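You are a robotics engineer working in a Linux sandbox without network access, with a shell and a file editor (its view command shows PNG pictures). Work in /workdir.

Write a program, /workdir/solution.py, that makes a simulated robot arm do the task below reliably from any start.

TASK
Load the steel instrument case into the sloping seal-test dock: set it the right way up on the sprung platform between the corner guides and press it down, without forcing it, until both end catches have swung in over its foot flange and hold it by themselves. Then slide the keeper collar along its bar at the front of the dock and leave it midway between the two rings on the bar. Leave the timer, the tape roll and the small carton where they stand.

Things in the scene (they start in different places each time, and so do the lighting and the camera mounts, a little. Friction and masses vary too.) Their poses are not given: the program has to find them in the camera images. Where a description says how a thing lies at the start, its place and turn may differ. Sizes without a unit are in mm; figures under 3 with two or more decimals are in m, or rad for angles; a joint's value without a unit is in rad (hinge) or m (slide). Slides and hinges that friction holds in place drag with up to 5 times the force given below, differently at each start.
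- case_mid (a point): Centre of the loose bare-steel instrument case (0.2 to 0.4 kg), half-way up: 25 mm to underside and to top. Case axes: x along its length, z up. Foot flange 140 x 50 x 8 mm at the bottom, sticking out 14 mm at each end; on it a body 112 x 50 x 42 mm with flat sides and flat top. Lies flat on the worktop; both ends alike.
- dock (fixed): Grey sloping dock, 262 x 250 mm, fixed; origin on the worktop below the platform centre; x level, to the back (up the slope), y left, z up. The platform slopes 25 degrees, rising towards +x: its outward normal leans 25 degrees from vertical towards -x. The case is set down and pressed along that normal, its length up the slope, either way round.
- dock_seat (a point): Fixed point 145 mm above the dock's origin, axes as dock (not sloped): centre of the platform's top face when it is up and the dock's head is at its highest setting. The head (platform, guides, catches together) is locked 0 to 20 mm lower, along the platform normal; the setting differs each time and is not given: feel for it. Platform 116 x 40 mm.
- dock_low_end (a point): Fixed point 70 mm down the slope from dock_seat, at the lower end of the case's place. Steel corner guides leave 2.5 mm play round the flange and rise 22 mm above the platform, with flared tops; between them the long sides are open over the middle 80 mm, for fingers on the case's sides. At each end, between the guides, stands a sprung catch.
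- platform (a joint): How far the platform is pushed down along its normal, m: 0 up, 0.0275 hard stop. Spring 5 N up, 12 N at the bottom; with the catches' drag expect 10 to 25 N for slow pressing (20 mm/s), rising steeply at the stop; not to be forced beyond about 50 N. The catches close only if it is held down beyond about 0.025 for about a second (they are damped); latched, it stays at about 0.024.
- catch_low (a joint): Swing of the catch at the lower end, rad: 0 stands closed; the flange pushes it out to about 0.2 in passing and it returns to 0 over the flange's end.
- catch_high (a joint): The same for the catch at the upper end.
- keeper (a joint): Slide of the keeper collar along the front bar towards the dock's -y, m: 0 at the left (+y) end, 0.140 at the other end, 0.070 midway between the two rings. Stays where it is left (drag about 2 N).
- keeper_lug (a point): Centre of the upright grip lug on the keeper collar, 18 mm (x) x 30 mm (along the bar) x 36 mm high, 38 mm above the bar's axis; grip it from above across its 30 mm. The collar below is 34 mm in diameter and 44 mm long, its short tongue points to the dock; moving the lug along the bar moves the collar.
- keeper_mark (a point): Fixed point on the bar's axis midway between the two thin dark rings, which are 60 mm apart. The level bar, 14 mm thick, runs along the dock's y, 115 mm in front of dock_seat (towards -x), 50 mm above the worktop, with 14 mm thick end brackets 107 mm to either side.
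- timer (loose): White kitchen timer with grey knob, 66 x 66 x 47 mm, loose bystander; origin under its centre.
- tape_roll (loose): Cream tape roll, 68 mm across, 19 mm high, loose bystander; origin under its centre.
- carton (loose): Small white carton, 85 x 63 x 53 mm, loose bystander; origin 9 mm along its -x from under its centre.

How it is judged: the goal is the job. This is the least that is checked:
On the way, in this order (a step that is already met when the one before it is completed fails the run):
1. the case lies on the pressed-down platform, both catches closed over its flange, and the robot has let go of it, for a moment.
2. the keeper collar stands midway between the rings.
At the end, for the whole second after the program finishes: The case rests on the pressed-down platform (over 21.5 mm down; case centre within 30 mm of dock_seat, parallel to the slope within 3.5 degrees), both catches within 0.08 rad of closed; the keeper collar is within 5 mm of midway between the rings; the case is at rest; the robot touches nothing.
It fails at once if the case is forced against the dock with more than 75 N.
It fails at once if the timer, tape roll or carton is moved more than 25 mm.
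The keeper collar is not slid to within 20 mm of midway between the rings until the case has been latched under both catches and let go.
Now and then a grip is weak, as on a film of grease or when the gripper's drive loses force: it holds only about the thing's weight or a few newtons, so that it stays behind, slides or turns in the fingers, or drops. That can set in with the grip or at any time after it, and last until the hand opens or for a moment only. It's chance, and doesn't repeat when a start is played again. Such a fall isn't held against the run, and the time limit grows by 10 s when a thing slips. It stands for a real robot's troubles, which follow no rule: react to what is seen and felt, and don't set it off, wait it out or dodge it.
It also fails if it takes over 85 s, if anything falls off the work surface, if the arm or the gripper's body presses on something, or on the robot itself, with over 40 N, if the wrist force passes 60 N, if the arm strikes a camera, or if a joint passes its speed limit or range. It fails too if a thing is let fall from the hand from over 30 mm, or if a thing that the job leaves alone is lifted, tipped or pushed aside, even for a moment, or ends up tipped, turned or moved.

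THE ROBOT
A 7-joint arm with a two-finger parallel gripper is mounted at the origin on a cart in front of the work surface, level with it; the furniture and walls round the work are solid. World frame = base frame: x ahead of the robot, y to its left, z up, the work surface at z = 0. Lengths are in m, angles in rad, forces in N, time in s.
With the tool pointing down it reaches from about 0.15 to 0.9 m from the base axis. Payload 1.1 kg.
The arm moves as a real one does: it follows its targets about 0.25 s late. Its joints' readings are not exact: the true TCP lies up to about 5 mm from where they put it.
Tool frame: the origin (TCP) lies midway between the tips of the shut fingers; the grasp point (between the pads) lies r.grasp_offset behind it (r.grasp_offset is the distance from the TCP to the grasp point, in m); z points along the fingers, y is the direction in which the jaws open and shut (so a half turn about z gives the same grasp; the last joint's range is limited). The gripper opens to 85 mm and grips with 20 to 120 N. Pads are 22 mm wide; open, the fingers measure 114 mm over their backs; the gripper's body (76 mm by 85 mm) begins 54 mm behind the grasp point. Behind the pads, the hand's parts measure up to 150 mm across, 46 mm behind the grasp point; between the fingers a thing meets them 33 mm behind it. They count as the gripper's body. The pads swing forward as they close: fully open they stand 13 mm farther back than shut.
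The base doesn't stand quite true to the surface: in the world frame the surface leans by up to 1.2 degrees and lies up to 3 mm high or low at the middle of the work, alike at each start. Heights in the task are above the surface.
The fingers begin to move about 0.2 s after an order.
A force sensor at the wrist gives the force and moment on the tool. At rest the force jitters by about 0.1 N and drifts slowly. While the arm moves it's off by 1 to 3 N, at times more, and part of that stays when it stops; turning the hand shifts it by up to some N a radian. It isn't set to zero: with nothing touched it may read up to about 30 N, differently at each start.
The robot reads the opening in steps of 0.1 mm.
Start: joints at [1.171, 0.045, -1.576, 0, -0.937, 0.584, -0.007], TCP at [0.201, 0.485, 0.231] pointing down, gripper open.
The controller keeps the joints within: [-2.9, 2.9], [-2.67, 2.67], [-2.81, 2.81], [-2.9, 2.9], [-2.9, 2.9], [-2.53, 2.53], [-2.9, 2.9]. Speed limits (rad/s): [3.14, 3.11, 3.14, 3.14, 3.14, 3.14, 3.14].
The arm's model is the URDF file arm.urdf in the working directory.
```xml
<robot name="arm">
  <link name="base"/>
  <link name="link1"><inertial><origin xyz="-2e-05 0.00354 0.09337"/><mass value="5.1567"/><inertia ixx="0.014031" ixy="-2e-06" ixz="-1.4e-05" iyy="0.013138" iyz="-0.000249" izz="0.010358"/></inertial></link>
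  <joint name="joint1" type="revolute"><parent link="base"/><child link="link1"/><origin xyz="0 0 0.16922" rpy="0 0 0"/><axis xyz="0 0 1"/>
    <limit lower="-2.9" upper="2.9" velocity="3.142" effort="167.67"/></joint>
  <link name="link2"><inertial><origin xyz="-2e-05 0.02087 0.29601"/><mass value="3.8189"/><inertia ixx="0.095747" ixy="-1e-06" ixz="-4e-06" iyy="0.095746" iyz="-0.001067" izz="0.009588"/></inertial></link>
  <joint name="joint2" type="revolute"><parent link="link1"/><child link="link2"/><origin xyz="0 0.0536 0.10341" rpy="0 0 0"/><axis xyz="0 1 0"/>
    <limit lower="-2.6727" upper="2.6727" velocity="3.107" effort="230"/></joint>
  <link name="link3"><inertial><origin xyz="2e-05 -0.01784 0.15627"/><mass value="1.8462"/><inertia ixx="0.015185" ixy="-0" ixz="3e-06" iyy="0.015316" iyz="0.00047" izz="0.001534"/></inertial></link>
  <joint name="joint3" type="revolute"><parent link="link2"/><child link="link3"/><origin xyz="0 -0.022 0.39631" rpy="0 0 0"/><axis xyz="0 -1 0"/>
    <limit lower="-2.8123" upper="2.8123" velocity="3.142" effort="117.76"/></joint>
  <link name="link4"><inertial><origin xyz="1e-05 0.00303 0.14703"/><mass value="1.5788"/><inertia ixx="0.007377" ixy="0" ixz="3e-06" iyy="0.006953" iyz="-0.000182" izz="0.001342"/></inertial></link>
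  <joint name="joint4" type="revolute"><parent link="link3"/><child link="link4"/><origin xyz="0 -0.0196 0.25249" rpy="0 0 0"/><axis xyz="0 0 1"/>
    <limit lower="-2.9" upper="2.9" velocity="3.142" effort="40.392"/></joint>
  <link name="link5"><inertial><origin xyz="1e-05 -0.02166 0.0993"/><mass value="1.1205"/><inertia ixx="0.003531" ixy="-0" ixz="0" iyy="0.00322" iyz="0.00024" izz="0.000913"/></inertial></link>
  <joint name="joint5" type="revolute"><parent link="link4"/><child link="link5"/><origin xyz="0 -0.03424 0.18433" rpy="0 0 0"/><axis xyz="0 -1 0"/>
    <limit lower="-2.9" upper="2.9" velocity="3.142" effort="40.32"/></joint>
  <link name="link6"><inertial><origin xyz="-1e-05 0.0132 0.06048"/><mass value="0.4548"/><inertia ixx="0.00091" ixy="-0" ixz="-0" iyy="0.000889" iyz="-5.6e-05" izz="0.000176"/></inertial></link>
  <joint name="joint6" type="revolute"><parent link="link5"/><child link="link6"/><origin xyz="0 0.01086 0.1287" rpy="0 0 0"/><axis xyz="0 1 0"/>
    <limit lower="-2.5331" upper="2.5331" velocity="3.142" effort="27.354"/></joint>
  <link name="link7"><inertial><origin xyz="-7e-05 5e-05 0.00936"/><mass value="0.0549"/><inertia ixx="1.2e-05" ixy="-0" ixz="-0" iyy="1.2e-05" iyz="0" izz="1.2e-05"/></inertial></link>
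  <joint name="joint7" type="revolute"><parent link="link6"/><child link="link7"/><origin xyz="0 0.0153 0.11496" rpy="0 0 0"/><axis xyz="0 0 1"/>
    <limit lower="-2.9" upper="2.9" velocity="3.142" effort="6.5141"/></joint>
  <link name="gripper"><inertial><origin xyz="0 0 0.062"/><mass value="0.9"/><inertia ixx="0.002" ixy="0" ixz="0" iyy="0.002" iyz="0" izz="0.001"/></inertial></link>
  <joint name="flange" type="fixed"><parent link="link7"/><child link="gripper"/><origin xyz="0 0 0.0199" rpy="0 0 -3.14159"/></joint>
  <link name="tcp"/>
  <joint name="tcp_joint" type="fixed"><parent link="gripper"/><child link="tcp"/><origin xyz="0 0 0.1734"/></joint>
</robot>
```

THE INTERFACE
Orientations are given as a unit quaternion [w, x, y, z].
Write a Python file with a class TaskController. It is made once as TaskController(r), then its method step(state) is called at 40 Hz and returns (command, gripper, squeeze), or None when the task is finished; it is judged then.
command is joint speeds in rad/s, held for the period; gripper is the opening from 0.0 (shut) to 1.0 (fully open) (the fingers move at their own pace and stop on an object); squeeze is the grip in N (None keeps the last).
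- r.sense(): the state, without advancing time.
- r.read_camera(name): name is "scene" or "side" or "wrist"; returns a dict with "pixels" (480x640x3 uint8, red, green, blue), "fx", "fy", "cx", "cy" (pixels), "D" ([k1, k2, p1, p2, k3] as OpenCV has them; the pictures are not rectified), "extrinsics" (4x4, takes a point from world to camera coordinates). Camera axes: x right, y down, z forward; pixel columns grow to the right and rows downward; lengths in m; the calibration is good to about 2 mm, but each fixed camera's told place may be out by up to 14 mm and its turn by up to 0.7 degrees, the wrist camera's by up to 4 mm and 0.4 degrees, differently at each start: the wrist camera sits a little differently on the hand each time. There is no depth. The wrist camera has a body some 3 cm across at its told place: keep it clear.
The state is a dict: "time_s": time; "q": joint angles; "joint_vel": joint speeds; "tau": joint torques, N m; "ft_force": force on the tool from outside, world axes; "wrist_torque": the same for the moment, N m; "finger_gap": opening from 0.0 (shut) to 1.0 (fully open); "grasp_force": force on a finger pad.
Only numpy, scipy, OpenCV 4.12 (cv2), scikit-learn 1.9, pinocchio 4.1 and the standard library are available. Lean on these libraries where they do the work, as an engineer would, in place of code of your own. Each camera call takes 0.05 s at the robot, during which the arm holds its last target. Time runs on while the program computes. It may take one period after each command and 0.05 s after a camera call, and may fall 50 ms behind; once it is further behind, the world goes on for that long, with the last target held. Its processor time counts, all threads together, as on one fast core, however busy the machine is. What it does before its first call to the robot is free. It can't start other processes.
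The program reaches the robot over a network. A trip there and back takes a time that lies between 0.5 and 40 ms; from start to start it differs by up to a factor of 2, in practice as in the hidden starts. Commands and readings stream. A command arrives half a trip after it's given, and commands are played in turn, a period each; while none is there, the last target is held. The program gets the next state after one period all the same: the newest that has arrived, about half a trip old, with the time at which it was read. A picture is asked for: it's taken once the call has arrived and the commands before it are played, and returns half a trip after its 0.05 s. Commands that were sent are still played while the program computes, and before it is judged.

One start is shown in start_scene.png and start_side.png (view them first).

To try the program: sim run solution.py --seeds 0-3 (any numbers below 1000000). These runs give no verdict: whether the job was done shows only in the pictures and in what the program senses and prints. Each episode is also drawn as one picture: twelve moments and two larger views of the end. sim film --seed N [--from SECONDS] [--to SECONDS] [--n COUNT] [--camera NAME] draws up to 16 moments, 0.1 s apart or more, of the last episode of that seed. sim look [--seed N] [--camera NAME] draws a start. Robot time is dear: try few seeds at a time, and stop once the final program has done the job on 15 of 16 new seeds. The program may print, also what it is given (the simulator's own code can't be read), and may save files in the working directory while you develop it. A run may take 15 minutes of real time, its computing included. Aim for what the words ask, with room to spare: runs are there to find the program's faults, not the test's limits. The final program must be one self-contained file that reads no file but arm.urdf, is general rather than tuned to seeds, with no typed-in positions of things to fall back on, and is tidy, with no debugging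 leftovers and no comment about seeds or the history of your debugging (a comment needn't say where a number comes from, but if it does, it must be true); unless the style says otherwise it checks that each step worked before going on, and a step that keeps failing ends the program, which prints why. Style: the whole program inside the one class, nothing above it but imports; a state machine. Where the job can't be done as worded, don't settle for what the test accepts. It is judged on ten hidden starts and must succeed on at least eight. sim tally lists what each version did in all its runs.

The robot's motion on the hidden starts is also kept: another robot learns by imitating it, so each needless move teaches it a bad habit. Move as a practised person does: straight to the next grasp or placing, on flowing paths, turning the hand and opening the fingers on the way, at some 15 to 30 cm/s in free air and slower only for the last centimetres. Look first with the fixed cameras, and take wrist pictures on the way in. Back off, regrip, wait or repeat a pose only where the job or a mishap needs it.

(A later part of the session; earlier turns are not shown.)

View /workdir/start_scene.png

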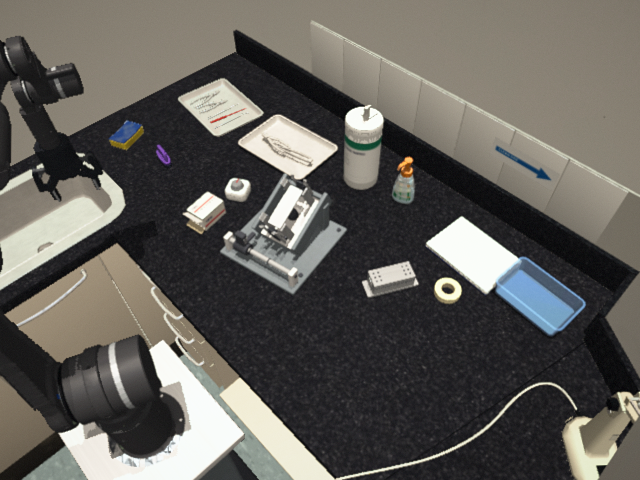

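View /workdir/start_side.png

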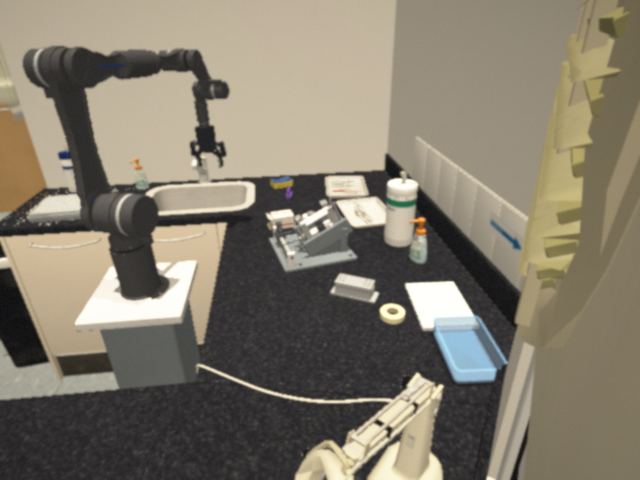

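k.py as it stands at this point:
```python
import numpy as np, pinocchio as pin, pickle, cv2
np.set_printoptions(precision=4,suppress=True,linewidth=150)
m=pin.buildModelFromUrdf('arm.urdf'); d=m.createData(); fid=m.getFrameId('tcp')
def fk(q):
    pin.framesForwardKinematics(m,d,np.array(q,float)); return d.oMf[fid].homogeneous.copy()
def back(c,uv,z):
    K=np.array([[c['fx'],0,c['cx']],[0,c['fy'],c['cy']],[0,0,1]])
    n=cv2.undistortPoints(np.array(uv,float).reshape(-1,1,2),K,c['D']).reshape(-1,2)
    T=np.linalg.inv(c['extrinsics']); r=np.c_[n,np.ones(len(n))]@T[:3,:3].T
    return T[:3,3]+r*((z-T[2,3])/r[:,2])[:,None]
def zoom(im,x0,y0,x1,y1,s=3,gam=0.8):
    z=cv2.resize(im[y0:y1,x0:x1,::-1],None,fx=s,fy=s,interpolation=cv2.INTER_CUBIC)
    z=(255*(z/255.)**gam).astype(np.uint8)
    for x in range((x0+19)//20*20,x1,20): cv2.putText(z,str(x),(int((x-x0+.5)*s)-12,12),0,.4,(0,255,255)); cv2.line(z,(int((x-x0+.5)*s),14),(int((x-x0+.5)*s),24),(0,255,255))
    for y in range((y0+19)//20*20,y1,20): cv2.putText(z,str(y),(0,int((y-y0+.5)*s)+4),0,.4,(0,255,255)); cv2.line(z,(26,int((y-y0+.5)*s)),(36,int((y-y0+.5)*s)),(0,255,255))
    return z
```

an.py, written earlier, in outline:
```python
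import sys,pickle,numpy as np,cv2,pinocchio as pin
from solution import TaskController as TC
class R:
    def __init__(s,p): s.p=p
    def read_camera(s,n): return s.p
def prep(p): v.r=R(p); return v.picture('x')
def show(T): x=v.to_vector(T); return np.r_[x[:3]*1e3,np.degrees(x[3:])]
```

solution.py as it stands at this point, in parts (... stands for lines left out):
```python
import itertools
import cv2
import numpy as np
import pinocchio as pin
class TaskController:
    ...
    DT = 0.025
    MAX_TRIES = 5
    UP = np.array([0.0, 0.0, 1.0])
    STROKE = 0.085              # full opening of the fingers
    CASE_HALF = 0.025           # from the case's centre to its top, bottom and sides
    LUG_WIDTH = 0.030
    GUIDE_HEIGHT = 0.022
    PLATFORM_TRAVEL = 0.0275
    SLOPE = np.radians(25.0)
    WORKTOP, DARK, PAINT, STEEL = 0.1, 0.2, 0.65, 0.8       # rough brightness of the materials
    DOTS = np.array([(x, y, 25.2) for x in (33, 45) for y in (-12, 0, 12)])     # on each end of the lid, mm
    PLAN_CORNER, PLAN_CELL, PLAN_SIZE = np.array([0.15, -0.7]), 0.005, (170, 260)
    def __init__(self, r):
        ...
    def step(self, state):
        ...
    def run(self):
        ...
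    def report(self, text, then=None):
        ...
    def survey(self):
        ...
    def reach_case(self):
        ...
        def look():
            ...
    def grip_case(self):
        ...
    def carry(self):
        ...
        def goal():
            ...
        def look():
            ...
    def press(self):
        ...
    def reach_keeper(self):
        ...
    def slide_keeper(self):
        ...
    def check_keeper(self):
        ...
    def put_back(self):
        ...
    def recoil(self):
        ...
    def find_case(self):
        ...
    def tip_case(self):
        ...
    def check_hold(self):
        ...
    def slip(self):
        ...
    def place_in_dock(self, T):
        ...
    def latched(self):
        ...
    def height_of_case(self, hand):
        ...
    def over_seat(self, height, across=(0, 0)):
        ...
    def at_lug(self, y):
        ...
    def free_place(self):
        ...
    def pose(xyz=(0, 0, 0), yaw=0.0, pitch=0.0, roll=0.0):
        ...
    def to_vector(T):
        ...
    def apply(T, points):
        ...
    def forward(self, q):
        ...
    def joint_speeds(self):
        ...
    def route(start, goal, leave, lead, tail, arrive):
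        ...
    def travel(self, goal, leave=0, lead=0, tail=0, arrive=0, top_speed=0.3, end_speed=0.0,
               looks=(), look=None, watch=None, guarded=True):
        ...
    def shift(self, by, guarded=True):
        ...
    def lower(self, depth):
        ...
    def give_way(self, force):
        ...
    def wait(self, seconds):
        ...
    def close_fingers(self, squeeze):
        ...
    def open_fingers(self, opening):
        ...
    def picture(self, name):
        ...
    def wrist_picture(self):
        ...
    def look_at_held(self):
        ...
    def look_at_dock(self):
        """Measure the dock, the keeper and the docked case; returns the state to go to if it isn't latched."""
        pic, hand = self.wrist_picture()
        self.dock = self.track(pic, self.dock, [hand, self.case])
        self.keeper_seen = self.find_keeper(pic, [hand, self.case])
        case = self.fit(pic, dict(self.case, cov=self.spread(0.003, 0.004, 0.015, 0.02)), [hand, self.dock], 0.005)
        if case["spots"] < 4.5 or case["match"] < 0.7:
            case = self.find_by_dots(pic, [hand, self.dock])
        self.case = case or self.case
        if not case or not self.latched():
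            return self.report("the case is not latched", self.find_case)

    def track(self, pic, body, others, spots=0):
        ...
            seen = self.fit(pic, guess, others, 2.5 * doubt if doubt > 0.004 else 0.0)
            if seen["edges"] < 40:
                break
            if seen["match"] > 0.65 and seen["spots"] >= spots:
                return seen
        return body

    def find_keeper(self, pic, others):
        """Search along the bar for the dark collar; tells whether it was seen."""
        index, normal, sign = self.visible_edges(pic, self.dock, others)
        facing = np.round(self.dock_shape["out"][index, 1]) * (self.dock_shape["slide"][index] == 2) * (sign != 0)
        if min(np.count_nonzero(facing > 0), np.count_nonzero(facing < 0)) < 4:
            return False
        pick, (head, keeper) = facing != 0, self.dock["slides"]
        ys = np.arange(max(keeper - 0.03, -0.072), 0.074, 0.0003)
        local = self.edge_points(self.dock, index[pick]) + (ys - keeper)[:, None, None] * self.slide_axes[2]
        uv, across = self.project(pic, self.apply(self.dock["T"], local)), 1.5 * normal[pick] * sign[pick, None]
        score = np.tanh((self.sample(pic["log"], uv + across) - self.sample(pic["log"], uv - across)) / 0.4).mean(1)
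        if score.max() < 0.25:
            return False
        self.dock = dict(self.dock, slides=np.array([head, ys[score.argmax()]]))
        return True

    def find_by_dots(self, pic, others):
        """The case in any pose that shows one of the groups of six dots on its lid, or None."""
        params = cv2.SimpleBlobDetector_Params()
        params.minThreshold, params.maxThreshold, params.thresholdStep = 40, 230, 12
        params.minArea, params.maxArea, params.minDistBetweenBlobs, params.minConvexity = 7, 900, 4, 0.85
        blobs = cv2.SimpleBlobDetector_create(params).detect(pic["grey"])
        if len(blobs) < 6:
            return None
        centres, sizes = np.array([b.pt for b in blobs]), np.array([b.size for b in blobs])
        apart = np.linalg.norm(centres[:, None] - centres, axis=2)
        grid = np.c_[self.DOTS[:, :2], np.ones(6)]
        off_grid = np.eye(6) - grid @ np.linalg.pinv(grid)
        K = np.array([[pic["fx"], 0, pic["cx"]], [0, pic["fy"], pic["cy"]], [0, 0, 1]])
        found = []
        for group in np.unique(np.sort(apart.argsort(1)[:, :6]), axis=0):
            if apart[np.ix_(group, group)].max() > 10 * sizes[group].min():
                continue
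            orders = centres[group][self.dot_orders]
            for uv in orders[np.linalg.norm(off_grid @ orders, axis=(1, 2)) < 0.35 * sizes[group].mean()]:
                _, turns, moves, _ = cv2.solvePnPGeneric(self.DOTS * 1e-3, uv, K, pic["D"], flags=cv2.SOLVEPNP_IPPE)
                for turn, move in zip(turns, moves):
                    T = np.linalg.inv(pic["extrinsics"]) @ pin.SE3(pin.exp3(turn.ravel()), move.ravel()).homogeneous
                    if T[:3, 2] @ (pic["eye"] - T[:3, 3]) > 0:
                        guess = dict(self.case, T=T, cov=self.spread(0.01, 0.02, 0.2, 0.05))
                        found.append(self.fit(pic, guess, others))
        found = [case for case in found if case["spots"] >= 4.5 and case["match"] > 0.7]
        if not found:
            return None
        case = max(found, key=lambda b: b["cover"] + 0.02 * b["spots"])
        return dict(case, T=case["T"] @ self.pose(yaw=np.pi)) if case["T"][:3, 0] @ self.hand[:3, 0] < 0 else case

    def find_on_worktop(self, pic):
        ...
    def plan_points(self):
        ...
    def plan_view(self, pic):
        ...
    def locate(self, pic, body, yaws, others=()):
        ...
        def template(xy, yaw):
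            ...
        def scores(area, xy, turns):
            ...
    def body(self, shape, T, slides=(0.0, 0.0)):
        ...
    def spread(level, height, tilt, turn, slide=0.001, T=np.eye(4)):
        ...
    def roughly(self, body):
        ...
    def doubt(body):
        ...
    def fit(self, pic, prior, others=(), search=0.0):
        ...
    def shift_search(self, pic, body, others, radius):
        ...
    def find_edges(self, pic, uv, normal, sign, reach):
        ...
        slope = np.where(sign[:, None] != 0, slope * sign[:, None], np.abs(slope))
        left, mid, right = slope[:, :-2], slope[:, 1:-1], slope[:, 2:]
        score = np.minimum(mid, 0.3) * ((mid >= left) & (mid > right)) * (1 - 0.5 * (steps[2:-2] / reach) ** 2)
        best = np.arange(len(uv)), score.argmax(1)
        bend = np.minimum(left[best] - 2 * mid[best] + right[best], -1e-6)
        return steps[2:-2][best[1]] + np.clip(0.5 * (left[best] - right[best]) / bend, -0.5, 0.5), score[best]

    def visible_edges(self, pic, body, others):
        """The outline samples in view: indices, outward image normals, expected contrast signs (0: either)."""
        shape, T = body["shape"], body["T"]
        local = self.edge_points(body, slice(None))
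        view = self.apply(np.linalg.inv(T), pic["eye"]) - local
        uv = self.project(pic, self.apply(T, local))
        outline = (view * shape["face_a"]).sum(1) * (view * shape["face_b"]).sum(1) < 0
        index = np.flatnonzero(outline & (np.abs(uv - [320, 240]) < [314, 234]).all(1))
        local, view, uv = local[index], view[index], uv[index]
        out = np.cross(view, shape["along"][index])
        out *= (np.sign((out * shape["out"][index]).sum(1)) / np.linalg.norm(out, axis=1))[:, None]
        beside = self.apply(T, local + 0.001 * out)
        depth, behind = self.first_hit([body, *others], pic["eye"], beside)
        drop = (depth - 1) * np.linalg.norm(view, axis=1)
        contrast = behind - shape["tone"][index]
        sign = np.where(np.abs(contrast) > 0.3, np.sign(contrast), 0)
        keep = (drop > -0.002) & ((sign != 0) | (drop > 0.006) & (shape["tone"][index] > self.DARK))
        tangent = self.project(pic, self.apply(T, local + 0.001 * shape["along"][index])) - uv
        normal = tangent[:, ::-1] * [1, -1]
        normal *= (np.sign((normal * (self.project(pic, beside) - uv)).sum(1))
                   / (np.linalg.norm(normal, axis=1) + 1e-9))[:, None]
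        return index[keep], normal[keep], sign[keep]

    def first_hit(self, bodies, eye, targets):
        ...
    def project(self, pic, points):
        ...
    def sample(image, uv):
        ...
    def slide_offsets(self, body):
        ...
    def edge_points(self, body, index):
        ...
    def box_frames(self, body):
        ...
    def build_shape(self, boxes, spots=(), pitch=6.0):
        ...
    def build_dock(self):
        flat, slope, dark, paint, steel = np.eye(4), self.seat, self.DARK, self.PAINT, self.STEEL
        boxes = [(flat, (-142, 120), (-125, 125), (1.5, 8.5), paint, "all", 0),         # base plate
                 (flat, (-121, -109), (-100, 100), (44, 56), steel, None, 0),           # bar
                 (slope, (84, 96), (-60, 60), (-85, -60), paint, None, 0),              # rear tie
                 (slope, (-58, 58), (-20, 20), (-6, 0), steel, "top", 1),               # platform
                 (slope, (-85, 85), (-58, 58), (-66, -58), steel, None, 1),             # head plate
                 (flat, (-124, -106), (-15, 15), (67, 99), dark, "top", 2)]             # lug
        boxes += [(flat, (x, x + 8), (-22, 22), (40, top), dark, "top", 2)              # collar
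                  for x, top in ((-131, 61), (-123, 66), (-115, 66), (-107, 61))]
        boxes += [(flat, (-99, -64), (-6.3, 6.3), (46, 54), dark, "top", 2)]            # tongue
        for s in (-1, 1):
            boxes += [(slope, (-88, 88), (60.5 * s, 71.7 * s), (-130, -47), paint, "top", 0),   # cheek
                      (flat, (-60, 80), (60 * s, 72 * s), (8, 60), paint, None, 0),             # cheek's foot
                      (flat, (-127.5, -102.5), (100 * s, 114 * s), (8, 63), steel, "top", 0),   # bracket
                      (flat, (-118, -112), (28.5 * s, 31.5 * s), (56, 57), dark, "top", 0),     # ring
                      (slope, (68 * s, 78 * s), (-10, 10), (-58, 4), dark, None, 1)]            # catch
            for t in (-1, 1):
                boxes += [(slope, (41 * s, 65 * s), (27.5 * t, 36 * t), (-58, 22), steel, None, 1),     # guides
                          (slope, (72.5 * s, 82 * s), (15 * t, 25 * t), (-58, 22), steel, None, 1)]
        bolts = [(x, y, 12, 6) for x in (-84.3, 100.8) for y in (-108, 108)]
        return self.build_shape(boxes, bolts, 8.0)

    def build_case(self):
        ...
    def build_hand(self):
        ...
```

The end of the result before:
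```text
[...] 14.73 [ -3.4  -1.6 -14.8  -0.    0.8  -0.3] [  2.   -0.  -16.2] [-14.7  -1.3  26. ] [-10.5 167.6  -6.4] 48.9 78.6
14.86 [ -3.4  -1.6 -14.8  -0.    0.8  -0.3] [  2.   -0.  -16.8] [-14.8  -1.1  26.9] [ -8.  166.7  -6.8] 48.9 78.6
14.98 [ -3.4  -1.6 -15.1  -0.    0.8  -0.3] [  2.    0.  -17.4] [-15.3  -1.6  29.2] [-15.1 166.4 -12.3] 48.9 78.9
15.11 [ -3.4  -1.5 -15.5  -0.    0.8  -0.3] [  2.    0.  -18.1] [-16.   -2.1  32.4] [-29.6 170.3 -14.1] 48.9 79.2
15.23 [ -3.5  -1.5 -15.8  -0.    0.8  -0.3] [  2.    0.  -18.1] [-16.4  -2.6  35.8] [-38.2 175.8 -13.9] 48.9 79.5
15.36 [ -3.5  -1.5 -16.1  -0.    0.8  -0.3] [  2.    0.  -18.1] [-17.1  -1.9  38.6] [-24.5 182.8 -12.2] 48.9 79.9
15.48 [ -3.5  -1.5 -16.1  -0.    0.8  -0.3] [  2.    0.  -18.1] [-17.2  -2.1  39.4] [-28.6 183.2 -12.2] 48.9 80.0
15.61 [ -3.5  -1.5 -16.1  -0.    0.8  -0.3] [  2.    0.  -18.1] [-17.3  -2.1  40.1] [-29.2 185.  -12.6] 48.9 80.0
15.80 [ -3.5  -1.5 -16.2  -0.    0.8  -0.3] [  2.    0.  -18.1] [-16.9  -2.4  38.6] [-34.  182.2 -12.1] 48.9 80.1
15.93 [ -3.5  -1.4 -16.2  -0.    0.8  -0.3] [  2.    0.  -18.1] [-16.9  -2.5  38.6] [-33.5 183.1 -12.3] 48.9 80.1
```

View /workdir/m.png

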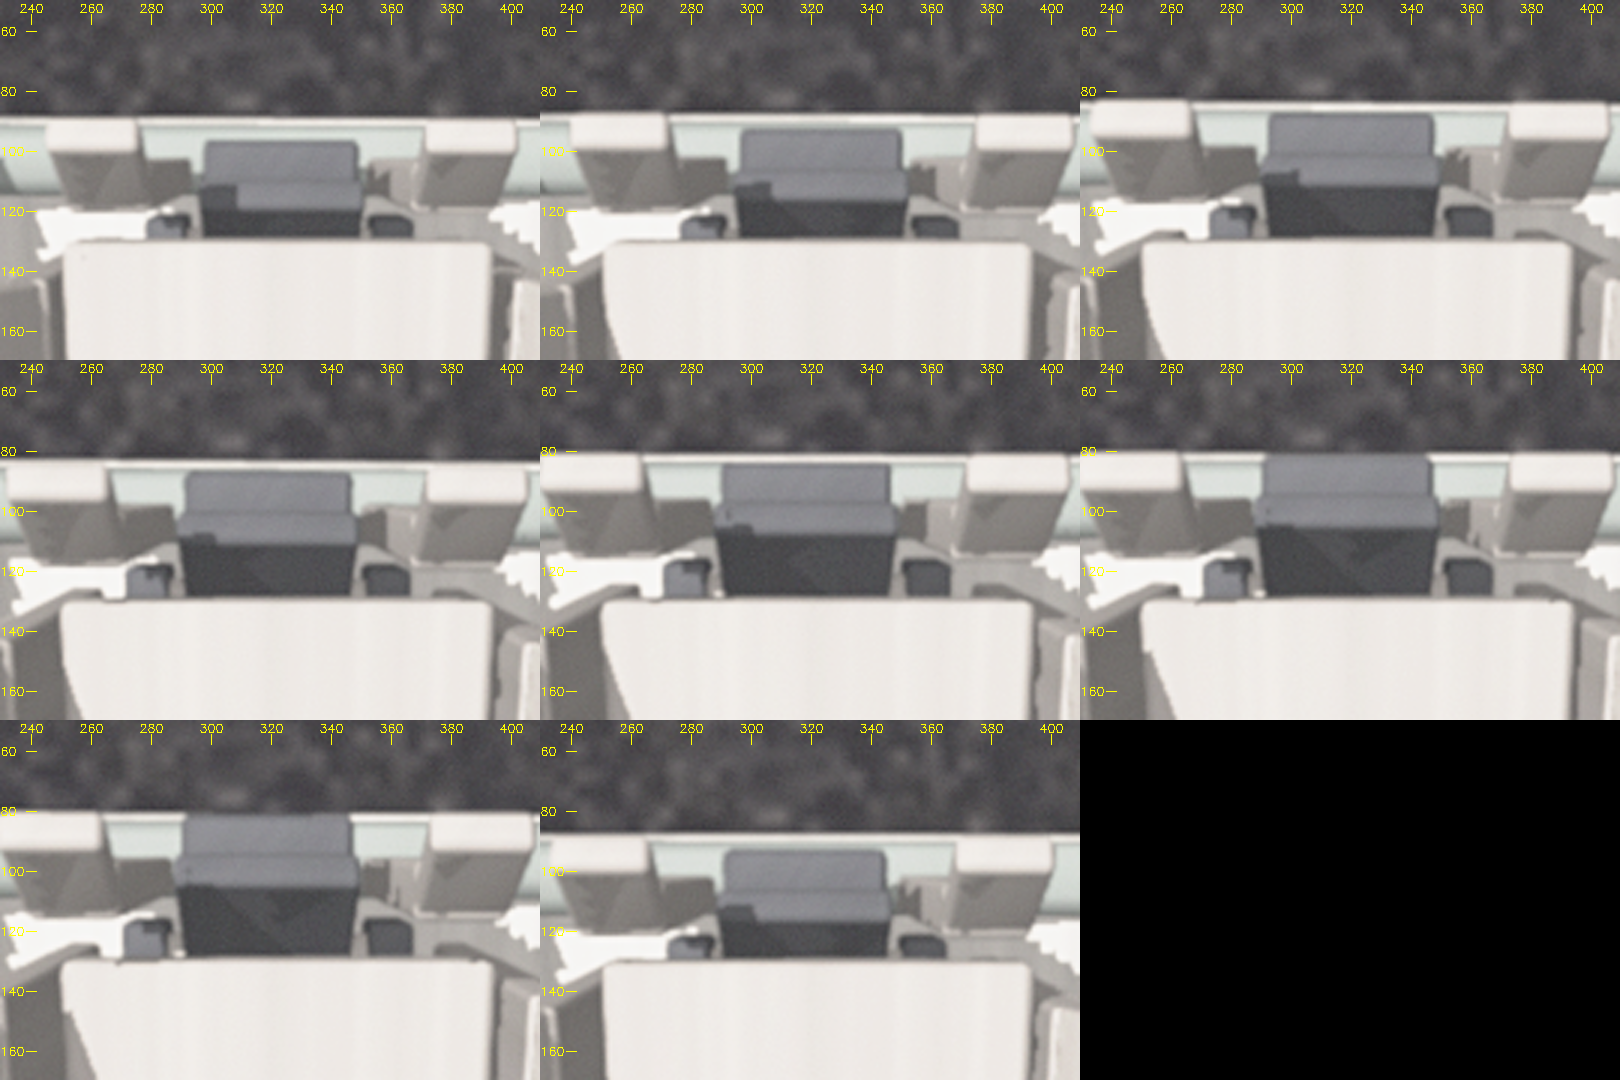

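```bash
cd /workdir; python -c "
from k import *
def g(n,t):
    L,F,M=pickle.load(open(f'd/r_{n}.pkl','rb')); return min(F,key=lambda f:abs(f['t']-t))['pic']['pixels']
f,P,L=pickle.load(open('d/survey0.pkl','rb'))
a=[zoom(g(2,6.3),60,60,260,200,5),zoom(g(1,11.7),100,0,300,140,5),zoom(P[20]['pixels'],360,120,560,260,5),zoom(P[21]['pixels'],360,200,560,340,5),zoom(P[27]['pixels'],260,50,460,190,5),zoom(g(2,0),280,150,380,220,10)]
cv2.imwrite('m.png',np.vstack([np.hstack(a[:2]),np.hstack(a[2:4]),np.hstack(a[4:])]))"; python an.py 1 t 18.4 20.4
```

View /workdir/m.png

```text
survey@0.0 reach_case@0.2 grip_case@4.2 carry@4.7 put_back@5.5 find_case@7.2 reach_case@8.5 grip_case@9.4 carry@9.8 press@12.6 reach_keeper@16.7 slide_keeper@18.5 check_keeper@20.2 
18.41 [466.1 120.3 105.3  24.6 -11.6   1.1] [ -0.6  -0.1 -18.1] [-0.3  0.1  0.1] 62.0 0.0
18.48 [465.9 120.1  99.1  24.6 -11.6   1.1] [ -0.4   0.1 -12.1] [-0.   0.2 -0. ] 62.0 0.0
18.56 [465.9 119.9  94.4  24.6 -11.6   1.1] [-0.4  0.3 -7.4] [ 0.4  0.  -0.3] 62.0 0.0
18.63 [465.9 119.8  91.4  24.6 -11.6   1.1] [-0.4  0.4 -4.4] [ 0.2 -0.1 -0.2] 62.0 0.0
18.71 [466.  119.8  89.8  24.7 -11.6   1. ] [-0.5  0.4 -2.7] [-0.1  0.  -0.5] 58.5 0.0
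18.78 [466.2 119.8  89.   24.7 -11.6   1. ] [-0.7  0.4 -2. ] [-0.  -0.1 -0.4] 47.7 0.0
18.86 [466.4 119.9  88.6  24.7 -11.6   1. ] [-0.8  0.4 -1.6] [ 0.1 -0.  -0.2] 36.5 0.0
18.93 [466.4 119.9  88.6  24.7 -11.7   1. ] [-0.9  0.3 -1.5] [-3.8 -0.4 11.4] 29.3 33.7
19.01 [466.4 119.9  88.5  24.7 -11.6   1. ] [ 0.1 -1.8 -1.2] [-4.8 -1.  12.2] 29.3 33.3
19.08 [466.4 119.9  88.5  24.7 -11.7   1. ] [ 2.4 -6.9 -1.1] [-4.9 -1.1 12.3] 29.3 33.3
19.16 [466.4 119.9  88.5  24.8 -11.7   1. ] [  5.9 -14.8  -1. ] [-5.  -0.7 12.2] 29.3 33.2
19.23 [466.6 119.4  88.5  24.9 -11.7   1. ] [  9.5 -22.4  -0.8] [-6.   2.3 14.7] 29.3 33.8
19.31 [468.  116.4  88.5  24.9 -11.7   1.1] [ 11.7 -27.4  -0.5] [-5.9  3.2 17.5] 29.3 33.8
19.38 [470.6 110.9  88.4  24.9 -11.8   1.1] [ 12.5 -29.3  -0.1] [-5.8  3.  16.8] 29.3 33.8
19.46 [473.7 104.3  88.3  24.9 -11.8   1.1] [ 12.4 -29.2   0.2] [-4.9  3.9 14.4] 29.3 33.4
19.53 [477.1  97.2  88.2  24.9 -11.8   1.1] [ 11.7 -27.7   0.5] [-3.1  4.4 11.6] 29.3 33.0
19.61 [480.4  90.2  88.1  24.9 -11.8   1. ] [ 10.5 -25.4   0.7] [-2.1  5.4  9.4] 29.3 32.6
19.68 [483.5  83.6  88.   24.8 -11.8   1. ] [  9.2 -22.7   0.9] [-0.9  5.9  7.2] 29.3 32.3
19.76 [486.4  77.6  88.   24.8 -11.8   1. ] [  7.8 -19.7   0.9] [0.2 5.9 5.1] 29.3 32.1
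19.83 [488.8  72.3  87.9  24.8 -11.8   1. ] [  6.4 -16.9   1. ] [1.5 5.7 3.4] 29.3 31.8
19.91 [490.9  67.9  87.8  24.8 -11.8   1. ] [  5.1 -14.1   1. ] [1.4 6.6 2. ] 29.3 31.7
19.98 [492.7  64.2  87.7  24.8 -11.8   1. ] [  4.  -11.7   1. ] [1.5 6.8 1.5] 29.3 31.6
20.06 [494.1  61.2  87.7  24.8 -11.9   1. ] [ 3.  -9.5  1.1] [2.  7.  0.8] 29.3 31.6
20.13 [495.2  58.9  87.7  24.8 -11.9   1. ] [ 2.2 -7.7  1.1] [2.3 6.8 0.3] 29.3 31.5
20.21 [496.   57.1  87.6  24.8 -11.8   1. ] [-1.1 -0.5  1.2] [2.3 6.8 0.3] 29.3 31.5
20.28 [496.6  55.9  87.6  24.8 -11.8   1. ] [-1.7  0.7  1.2] [2.3 6.7 0.4] 29.3 31.5
20.36 [496.8  55.5  87.6  24.8 -11.8   1. ] [-1.9  1.1  1.3] [2.1 6.  0.8] 29.3 31.5
```

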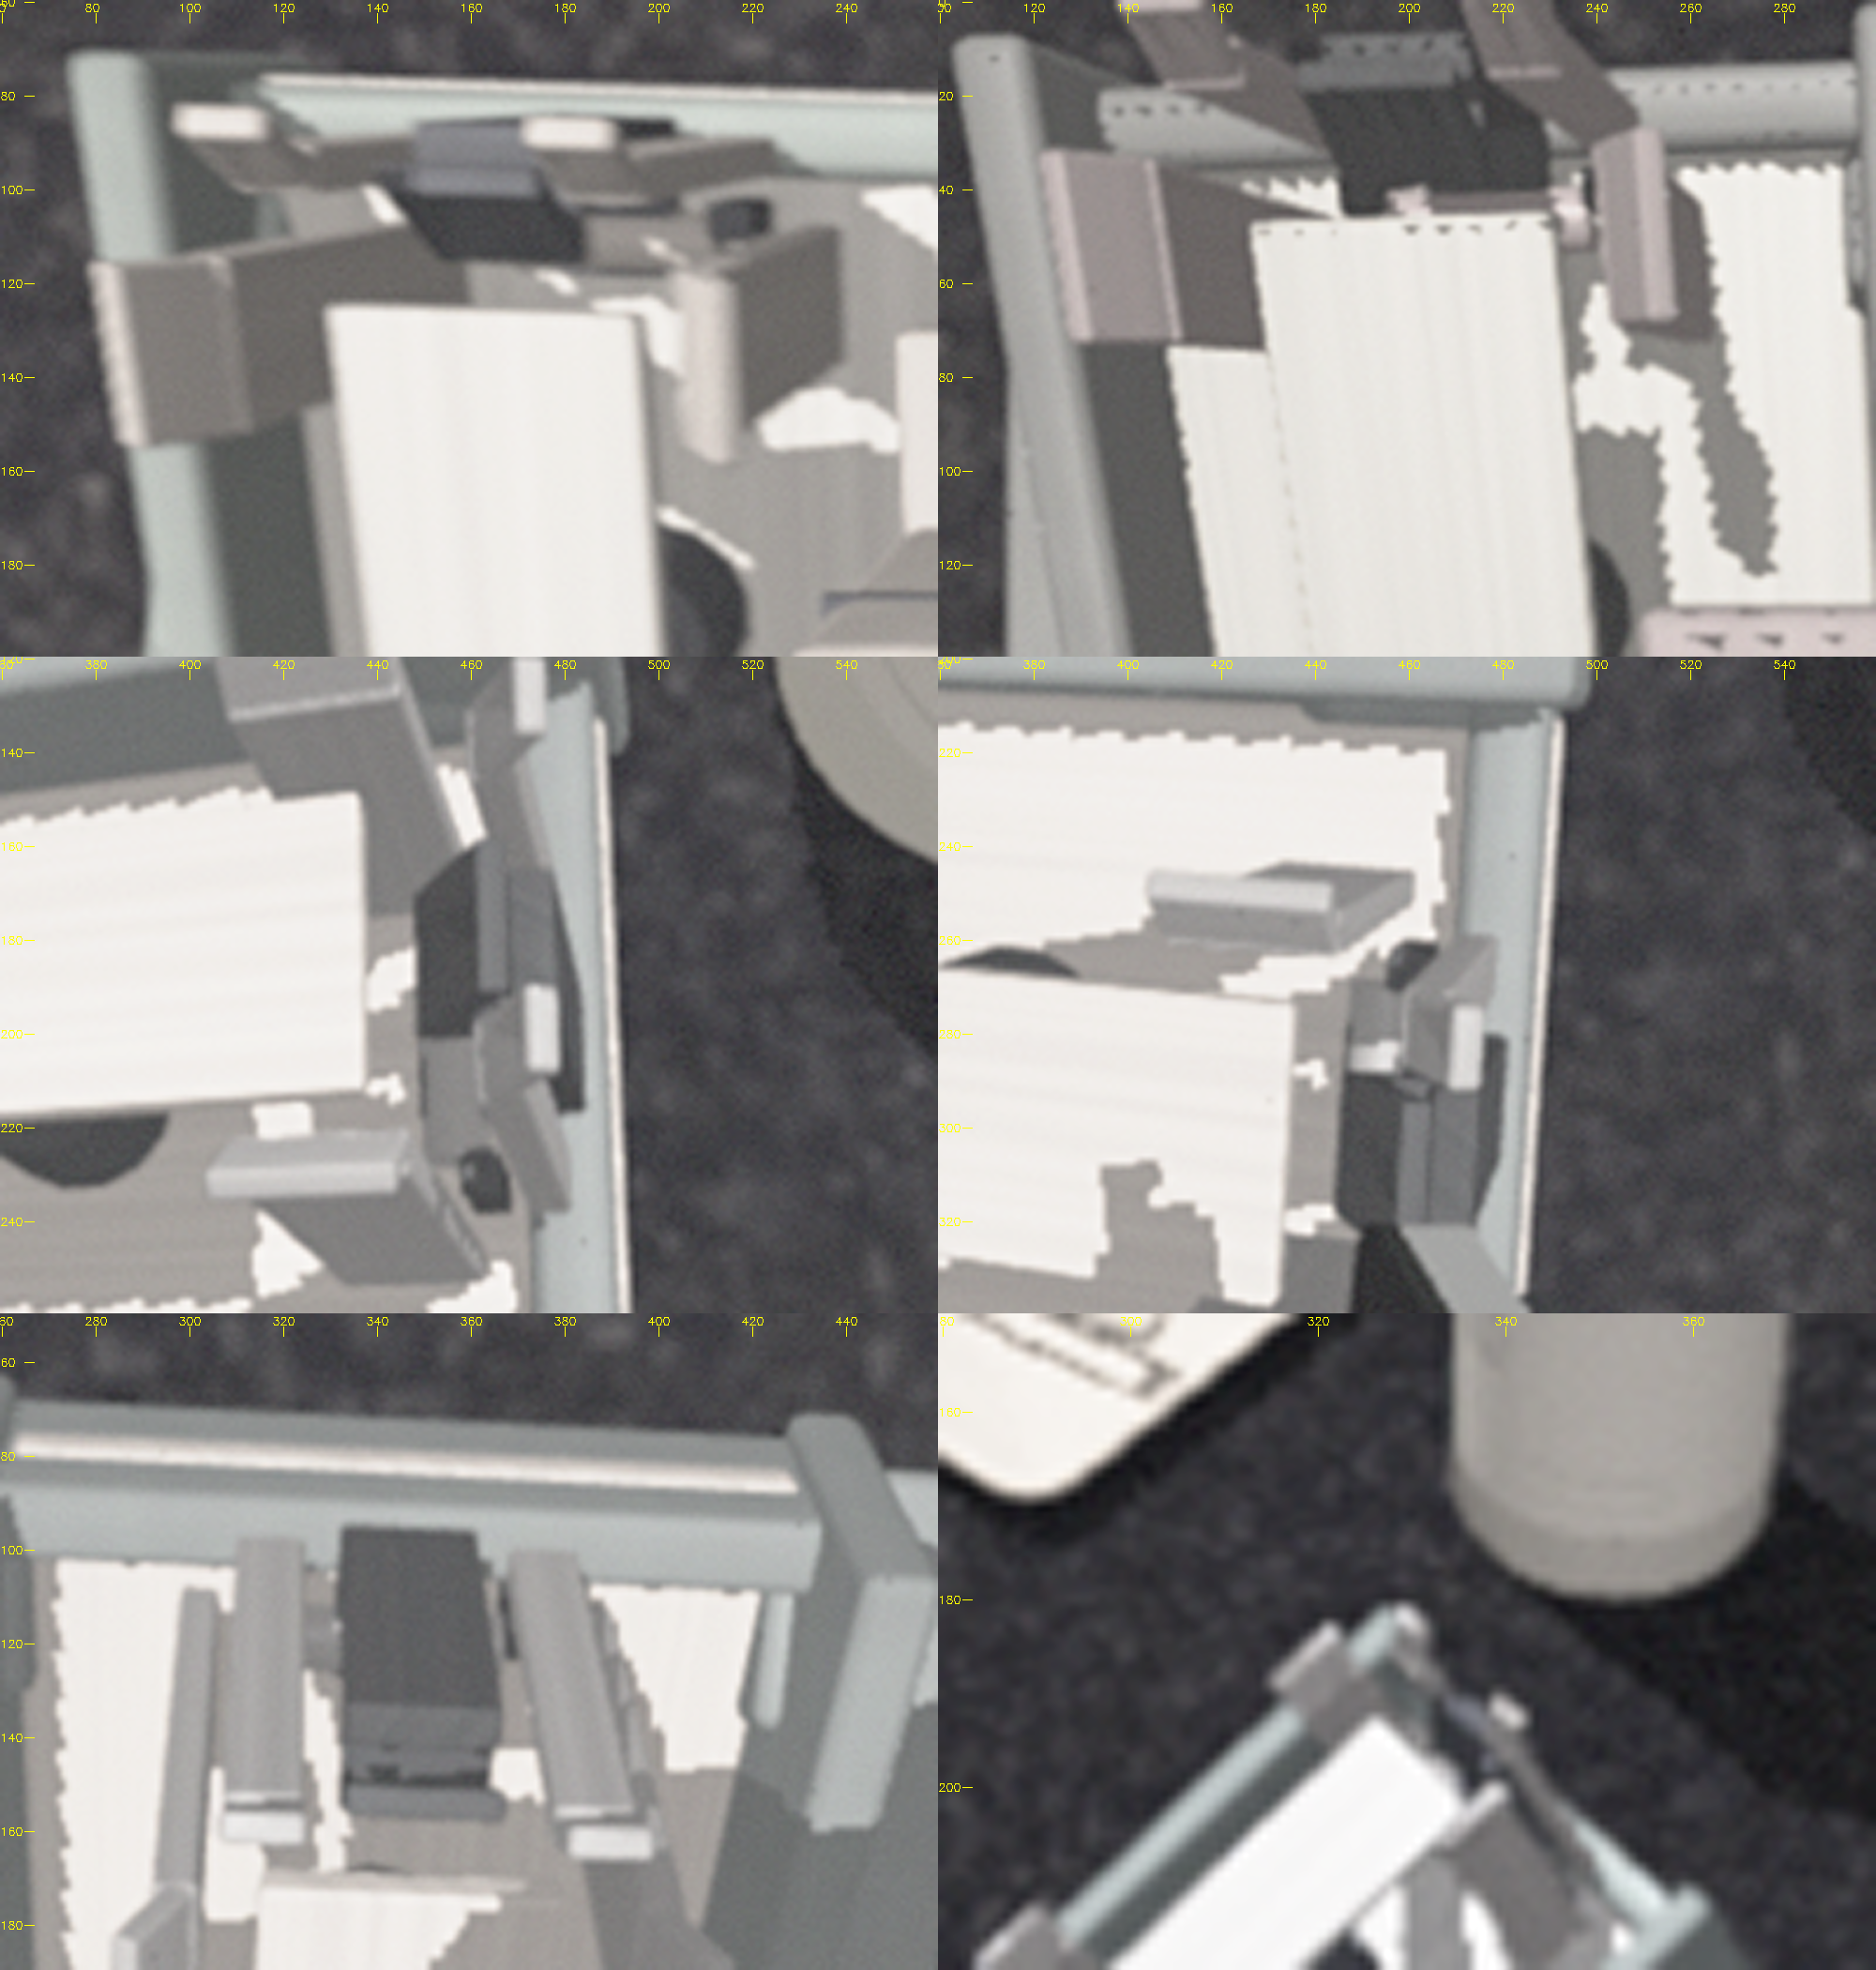

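```bash
cd /workdir; python - <<'E'
s=open('solution.py').read()
i=s.index('    def find_keeper'); j=s.index('    def find_by_dots')
s=s[:i]+'''    def find_keeper(self, pic, others):
        """Search along the bar for the two ends of the dark collar; tells whether it was seen."""
        head, best, shifts = self.dock["slides"][0], 0.4, np.linspace(-0.012, 0.012, 81)
        shape = self.dock_shape
        for centre in (0.0, 0.021, 0.042, 0.063):
            guess = dict(self.dock, slides=np.array([head, centre]))
            index, normal, sign = self.visible_edges(pic, guess, others, shape["slide"] == 2)
            facing = np.round(shape["out"][index, 1]) * (sign != 0)
            if min(np.count_nonzero(facing > 0), np.count_nonzero(facing < 0)) < 4:
                continue
            local = self.edge_points(guess, index) + shifts[:, None, None] * self.slide_axes[2]
            uv, across = self.project(pic, self.apply(guess["T"], local)), 1.5 * normal * sign[:, None]
            slope = np.tanh((self.sample(pic["log"], uv + across) - self.sample(pic["log"], uv - across)) / 0.3)
            ends = [slope[:, facing == side].mean(1) for side in (1, -1)]
            score = np.sqrt(np.maximum(ends, 0).prod(0))
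            if score.max() > best:
                best, self.dock = score.max(), dict(guess, slides=np.array([head, centre + shifts[score.argmax()]]))
        return best > 0.4

'''+s[j:]
s=s.replace('def visible_edges(self, pic, body, others):','def visible_edges(self, pic, body, others, only=True):')
s=s.replace('np.flatnonzero(outline & (np.abs','np.flatnonzero(outline & only & (np.abs')
open('solution.py','w').write(s)
E
cat > t3.py <<'E'
from an import *
import time,inspect,textwrap,solution
src=textwrap.dedent(inspect.getsource(TC.find_keeper)).replace('0.4,','0.0,').replace('return best > 0.4','return best'); ns=dict(np=np); exec(src,ns)
for n in sys.argv[1:]:
  L,F,M=pickle.load(open(f'd/r_{n}.pkl','rb')); o=[]
  for f in F:
    b=f['out']
    if len(b['shape']['tones'])>5 and b['match']>.75:
        v.dock=dict(b,shape=v.dock_shape); pic=prep(f['pic']); t=time.time(); sc=ns['find_keeper'](v,pic,f['others'])
        if sc: o.append('%.1fs:%.1f(%.2f)'%(f['t'],v.dock['slides'][1]*1e3,sc))
  print(n,*o,'%.3f'%(time.time()-t))
E
python t3.py 0 1 2
python - <<'E'
from an import *
f,P,L=pickle.load(open('d/survey0.pkl','rb'))
E
```

```text
0 12.8s:68.7(0.56) 16.4s:5.4(0.47) 0.007
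1 17.9s:69.9(0.63) 21.3s:-1.2(0.68) 0.008
2 0.005
```

```bash
cd /workdir; python - <<'E'
s=open('solution.py').read()
a=s[s.index('        boxes += [(flat, (x, x + 8)'):s.index('        boxes += [(flat, (-99, -64)')]
s=s.replace(a,'''        boxes += [(flat, (x, x + 8), (-22, 22), (50 - r, 50 + r), dark, "all", 2)       # collar
                  for x, r in ((-131, 11), (-123, 16), (-115, 16), (-107, 11))]
''').replace('(46, 54), dark, "top", 2)]','(46, 54), dark, "all", 2)]')
s=s.replace('np.round(shape["out"][index, 1]) * (sign != 0)','np.round(shape["out"][index, 1]) * (sign != 0) * (np.abs(shape["along"][index, 1]) < 0.5)')
open('solution.py','w').write(s)
E
python t3.py 0 1 2; cat > t4.py <<'E'
from an import *
a=[]
for n,t,y in((0,0,69),(0,1.8,69),(0,6.0,69),(0,12.4,69),(0,12.8,69),(0,16.4,5.4),(1,0,70),(1,2.1,70),(1,11.7,70),(1,17.9,70),(1,21.3,-1),(2,2.8,70)):
    L,F,M=pickle.load(open(f'd/r_{n}.pkl','rb')); f=min([f for f in F if len(f['out']['shape']['tones'])>5 and f['out']['match']>.65],key=lambda f:abs(f['t']-t))
    pic=prep(f['pic']); b=dict(f['out'],shape=v.dock_shape,slides=np.array([-.01,y*1e-3])); idx,nr,sg=v.visible_edges(pic,b,f['others'],v.dock_shape['slide']==2)
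    c=v.project(pic,v.apply(b['T'],np.array([-.11,y*1e-3,.06]))); o=np.clip(c-80,0,[480,320]).astype(int)
    im=cv2.resize(pic['pixels'][o[1]:o[1]+160,o[0]:o[0]+160,::-1],None,fx=3,fy=3,interpolation=cv2.INTER_CUBIC)
    for p,k in zip(v.project(pic,v.apply(b['T'],v.edge_points(b,idx))),idx): cv2.circle(im,tuple(int(x) for x in (p-o+.5)*3),2,{1:(0,255,0),-1:(0,0,255),0:(255,200,0)}[int(round(v.dock_shape['out'][k,1]))],-1)
    a.append(im)
cv2.imwrite('m.png',np.vstack([np.hstack(a[i:i+4]) for i in (0,4,8)]))
E
python t4.py
```

View /workdir/m.png

```text
0 0.0s:71.7(0.61) 1.8s:68.7(0.65) 2.7s:27.9(0.05) 6.0s:69.3(0.44) 12.4s:58.5(0.25) 12.8s:69.0(0.61) 16.4s:5.1(0.49) 0.015
1 0.0s:68.7(0.53) 2.1s:69.6(0.85) 3.0s:1.8(0.06) 11.7s:71.4(0.60) 17.9s:69.9(0.65) 21.3s:-1.2(0.67) 0.013
2 0.0s:58.2(0.83) 1.9s:57.3(0.48) 2.8s:58.5(0.45) 0.008
```

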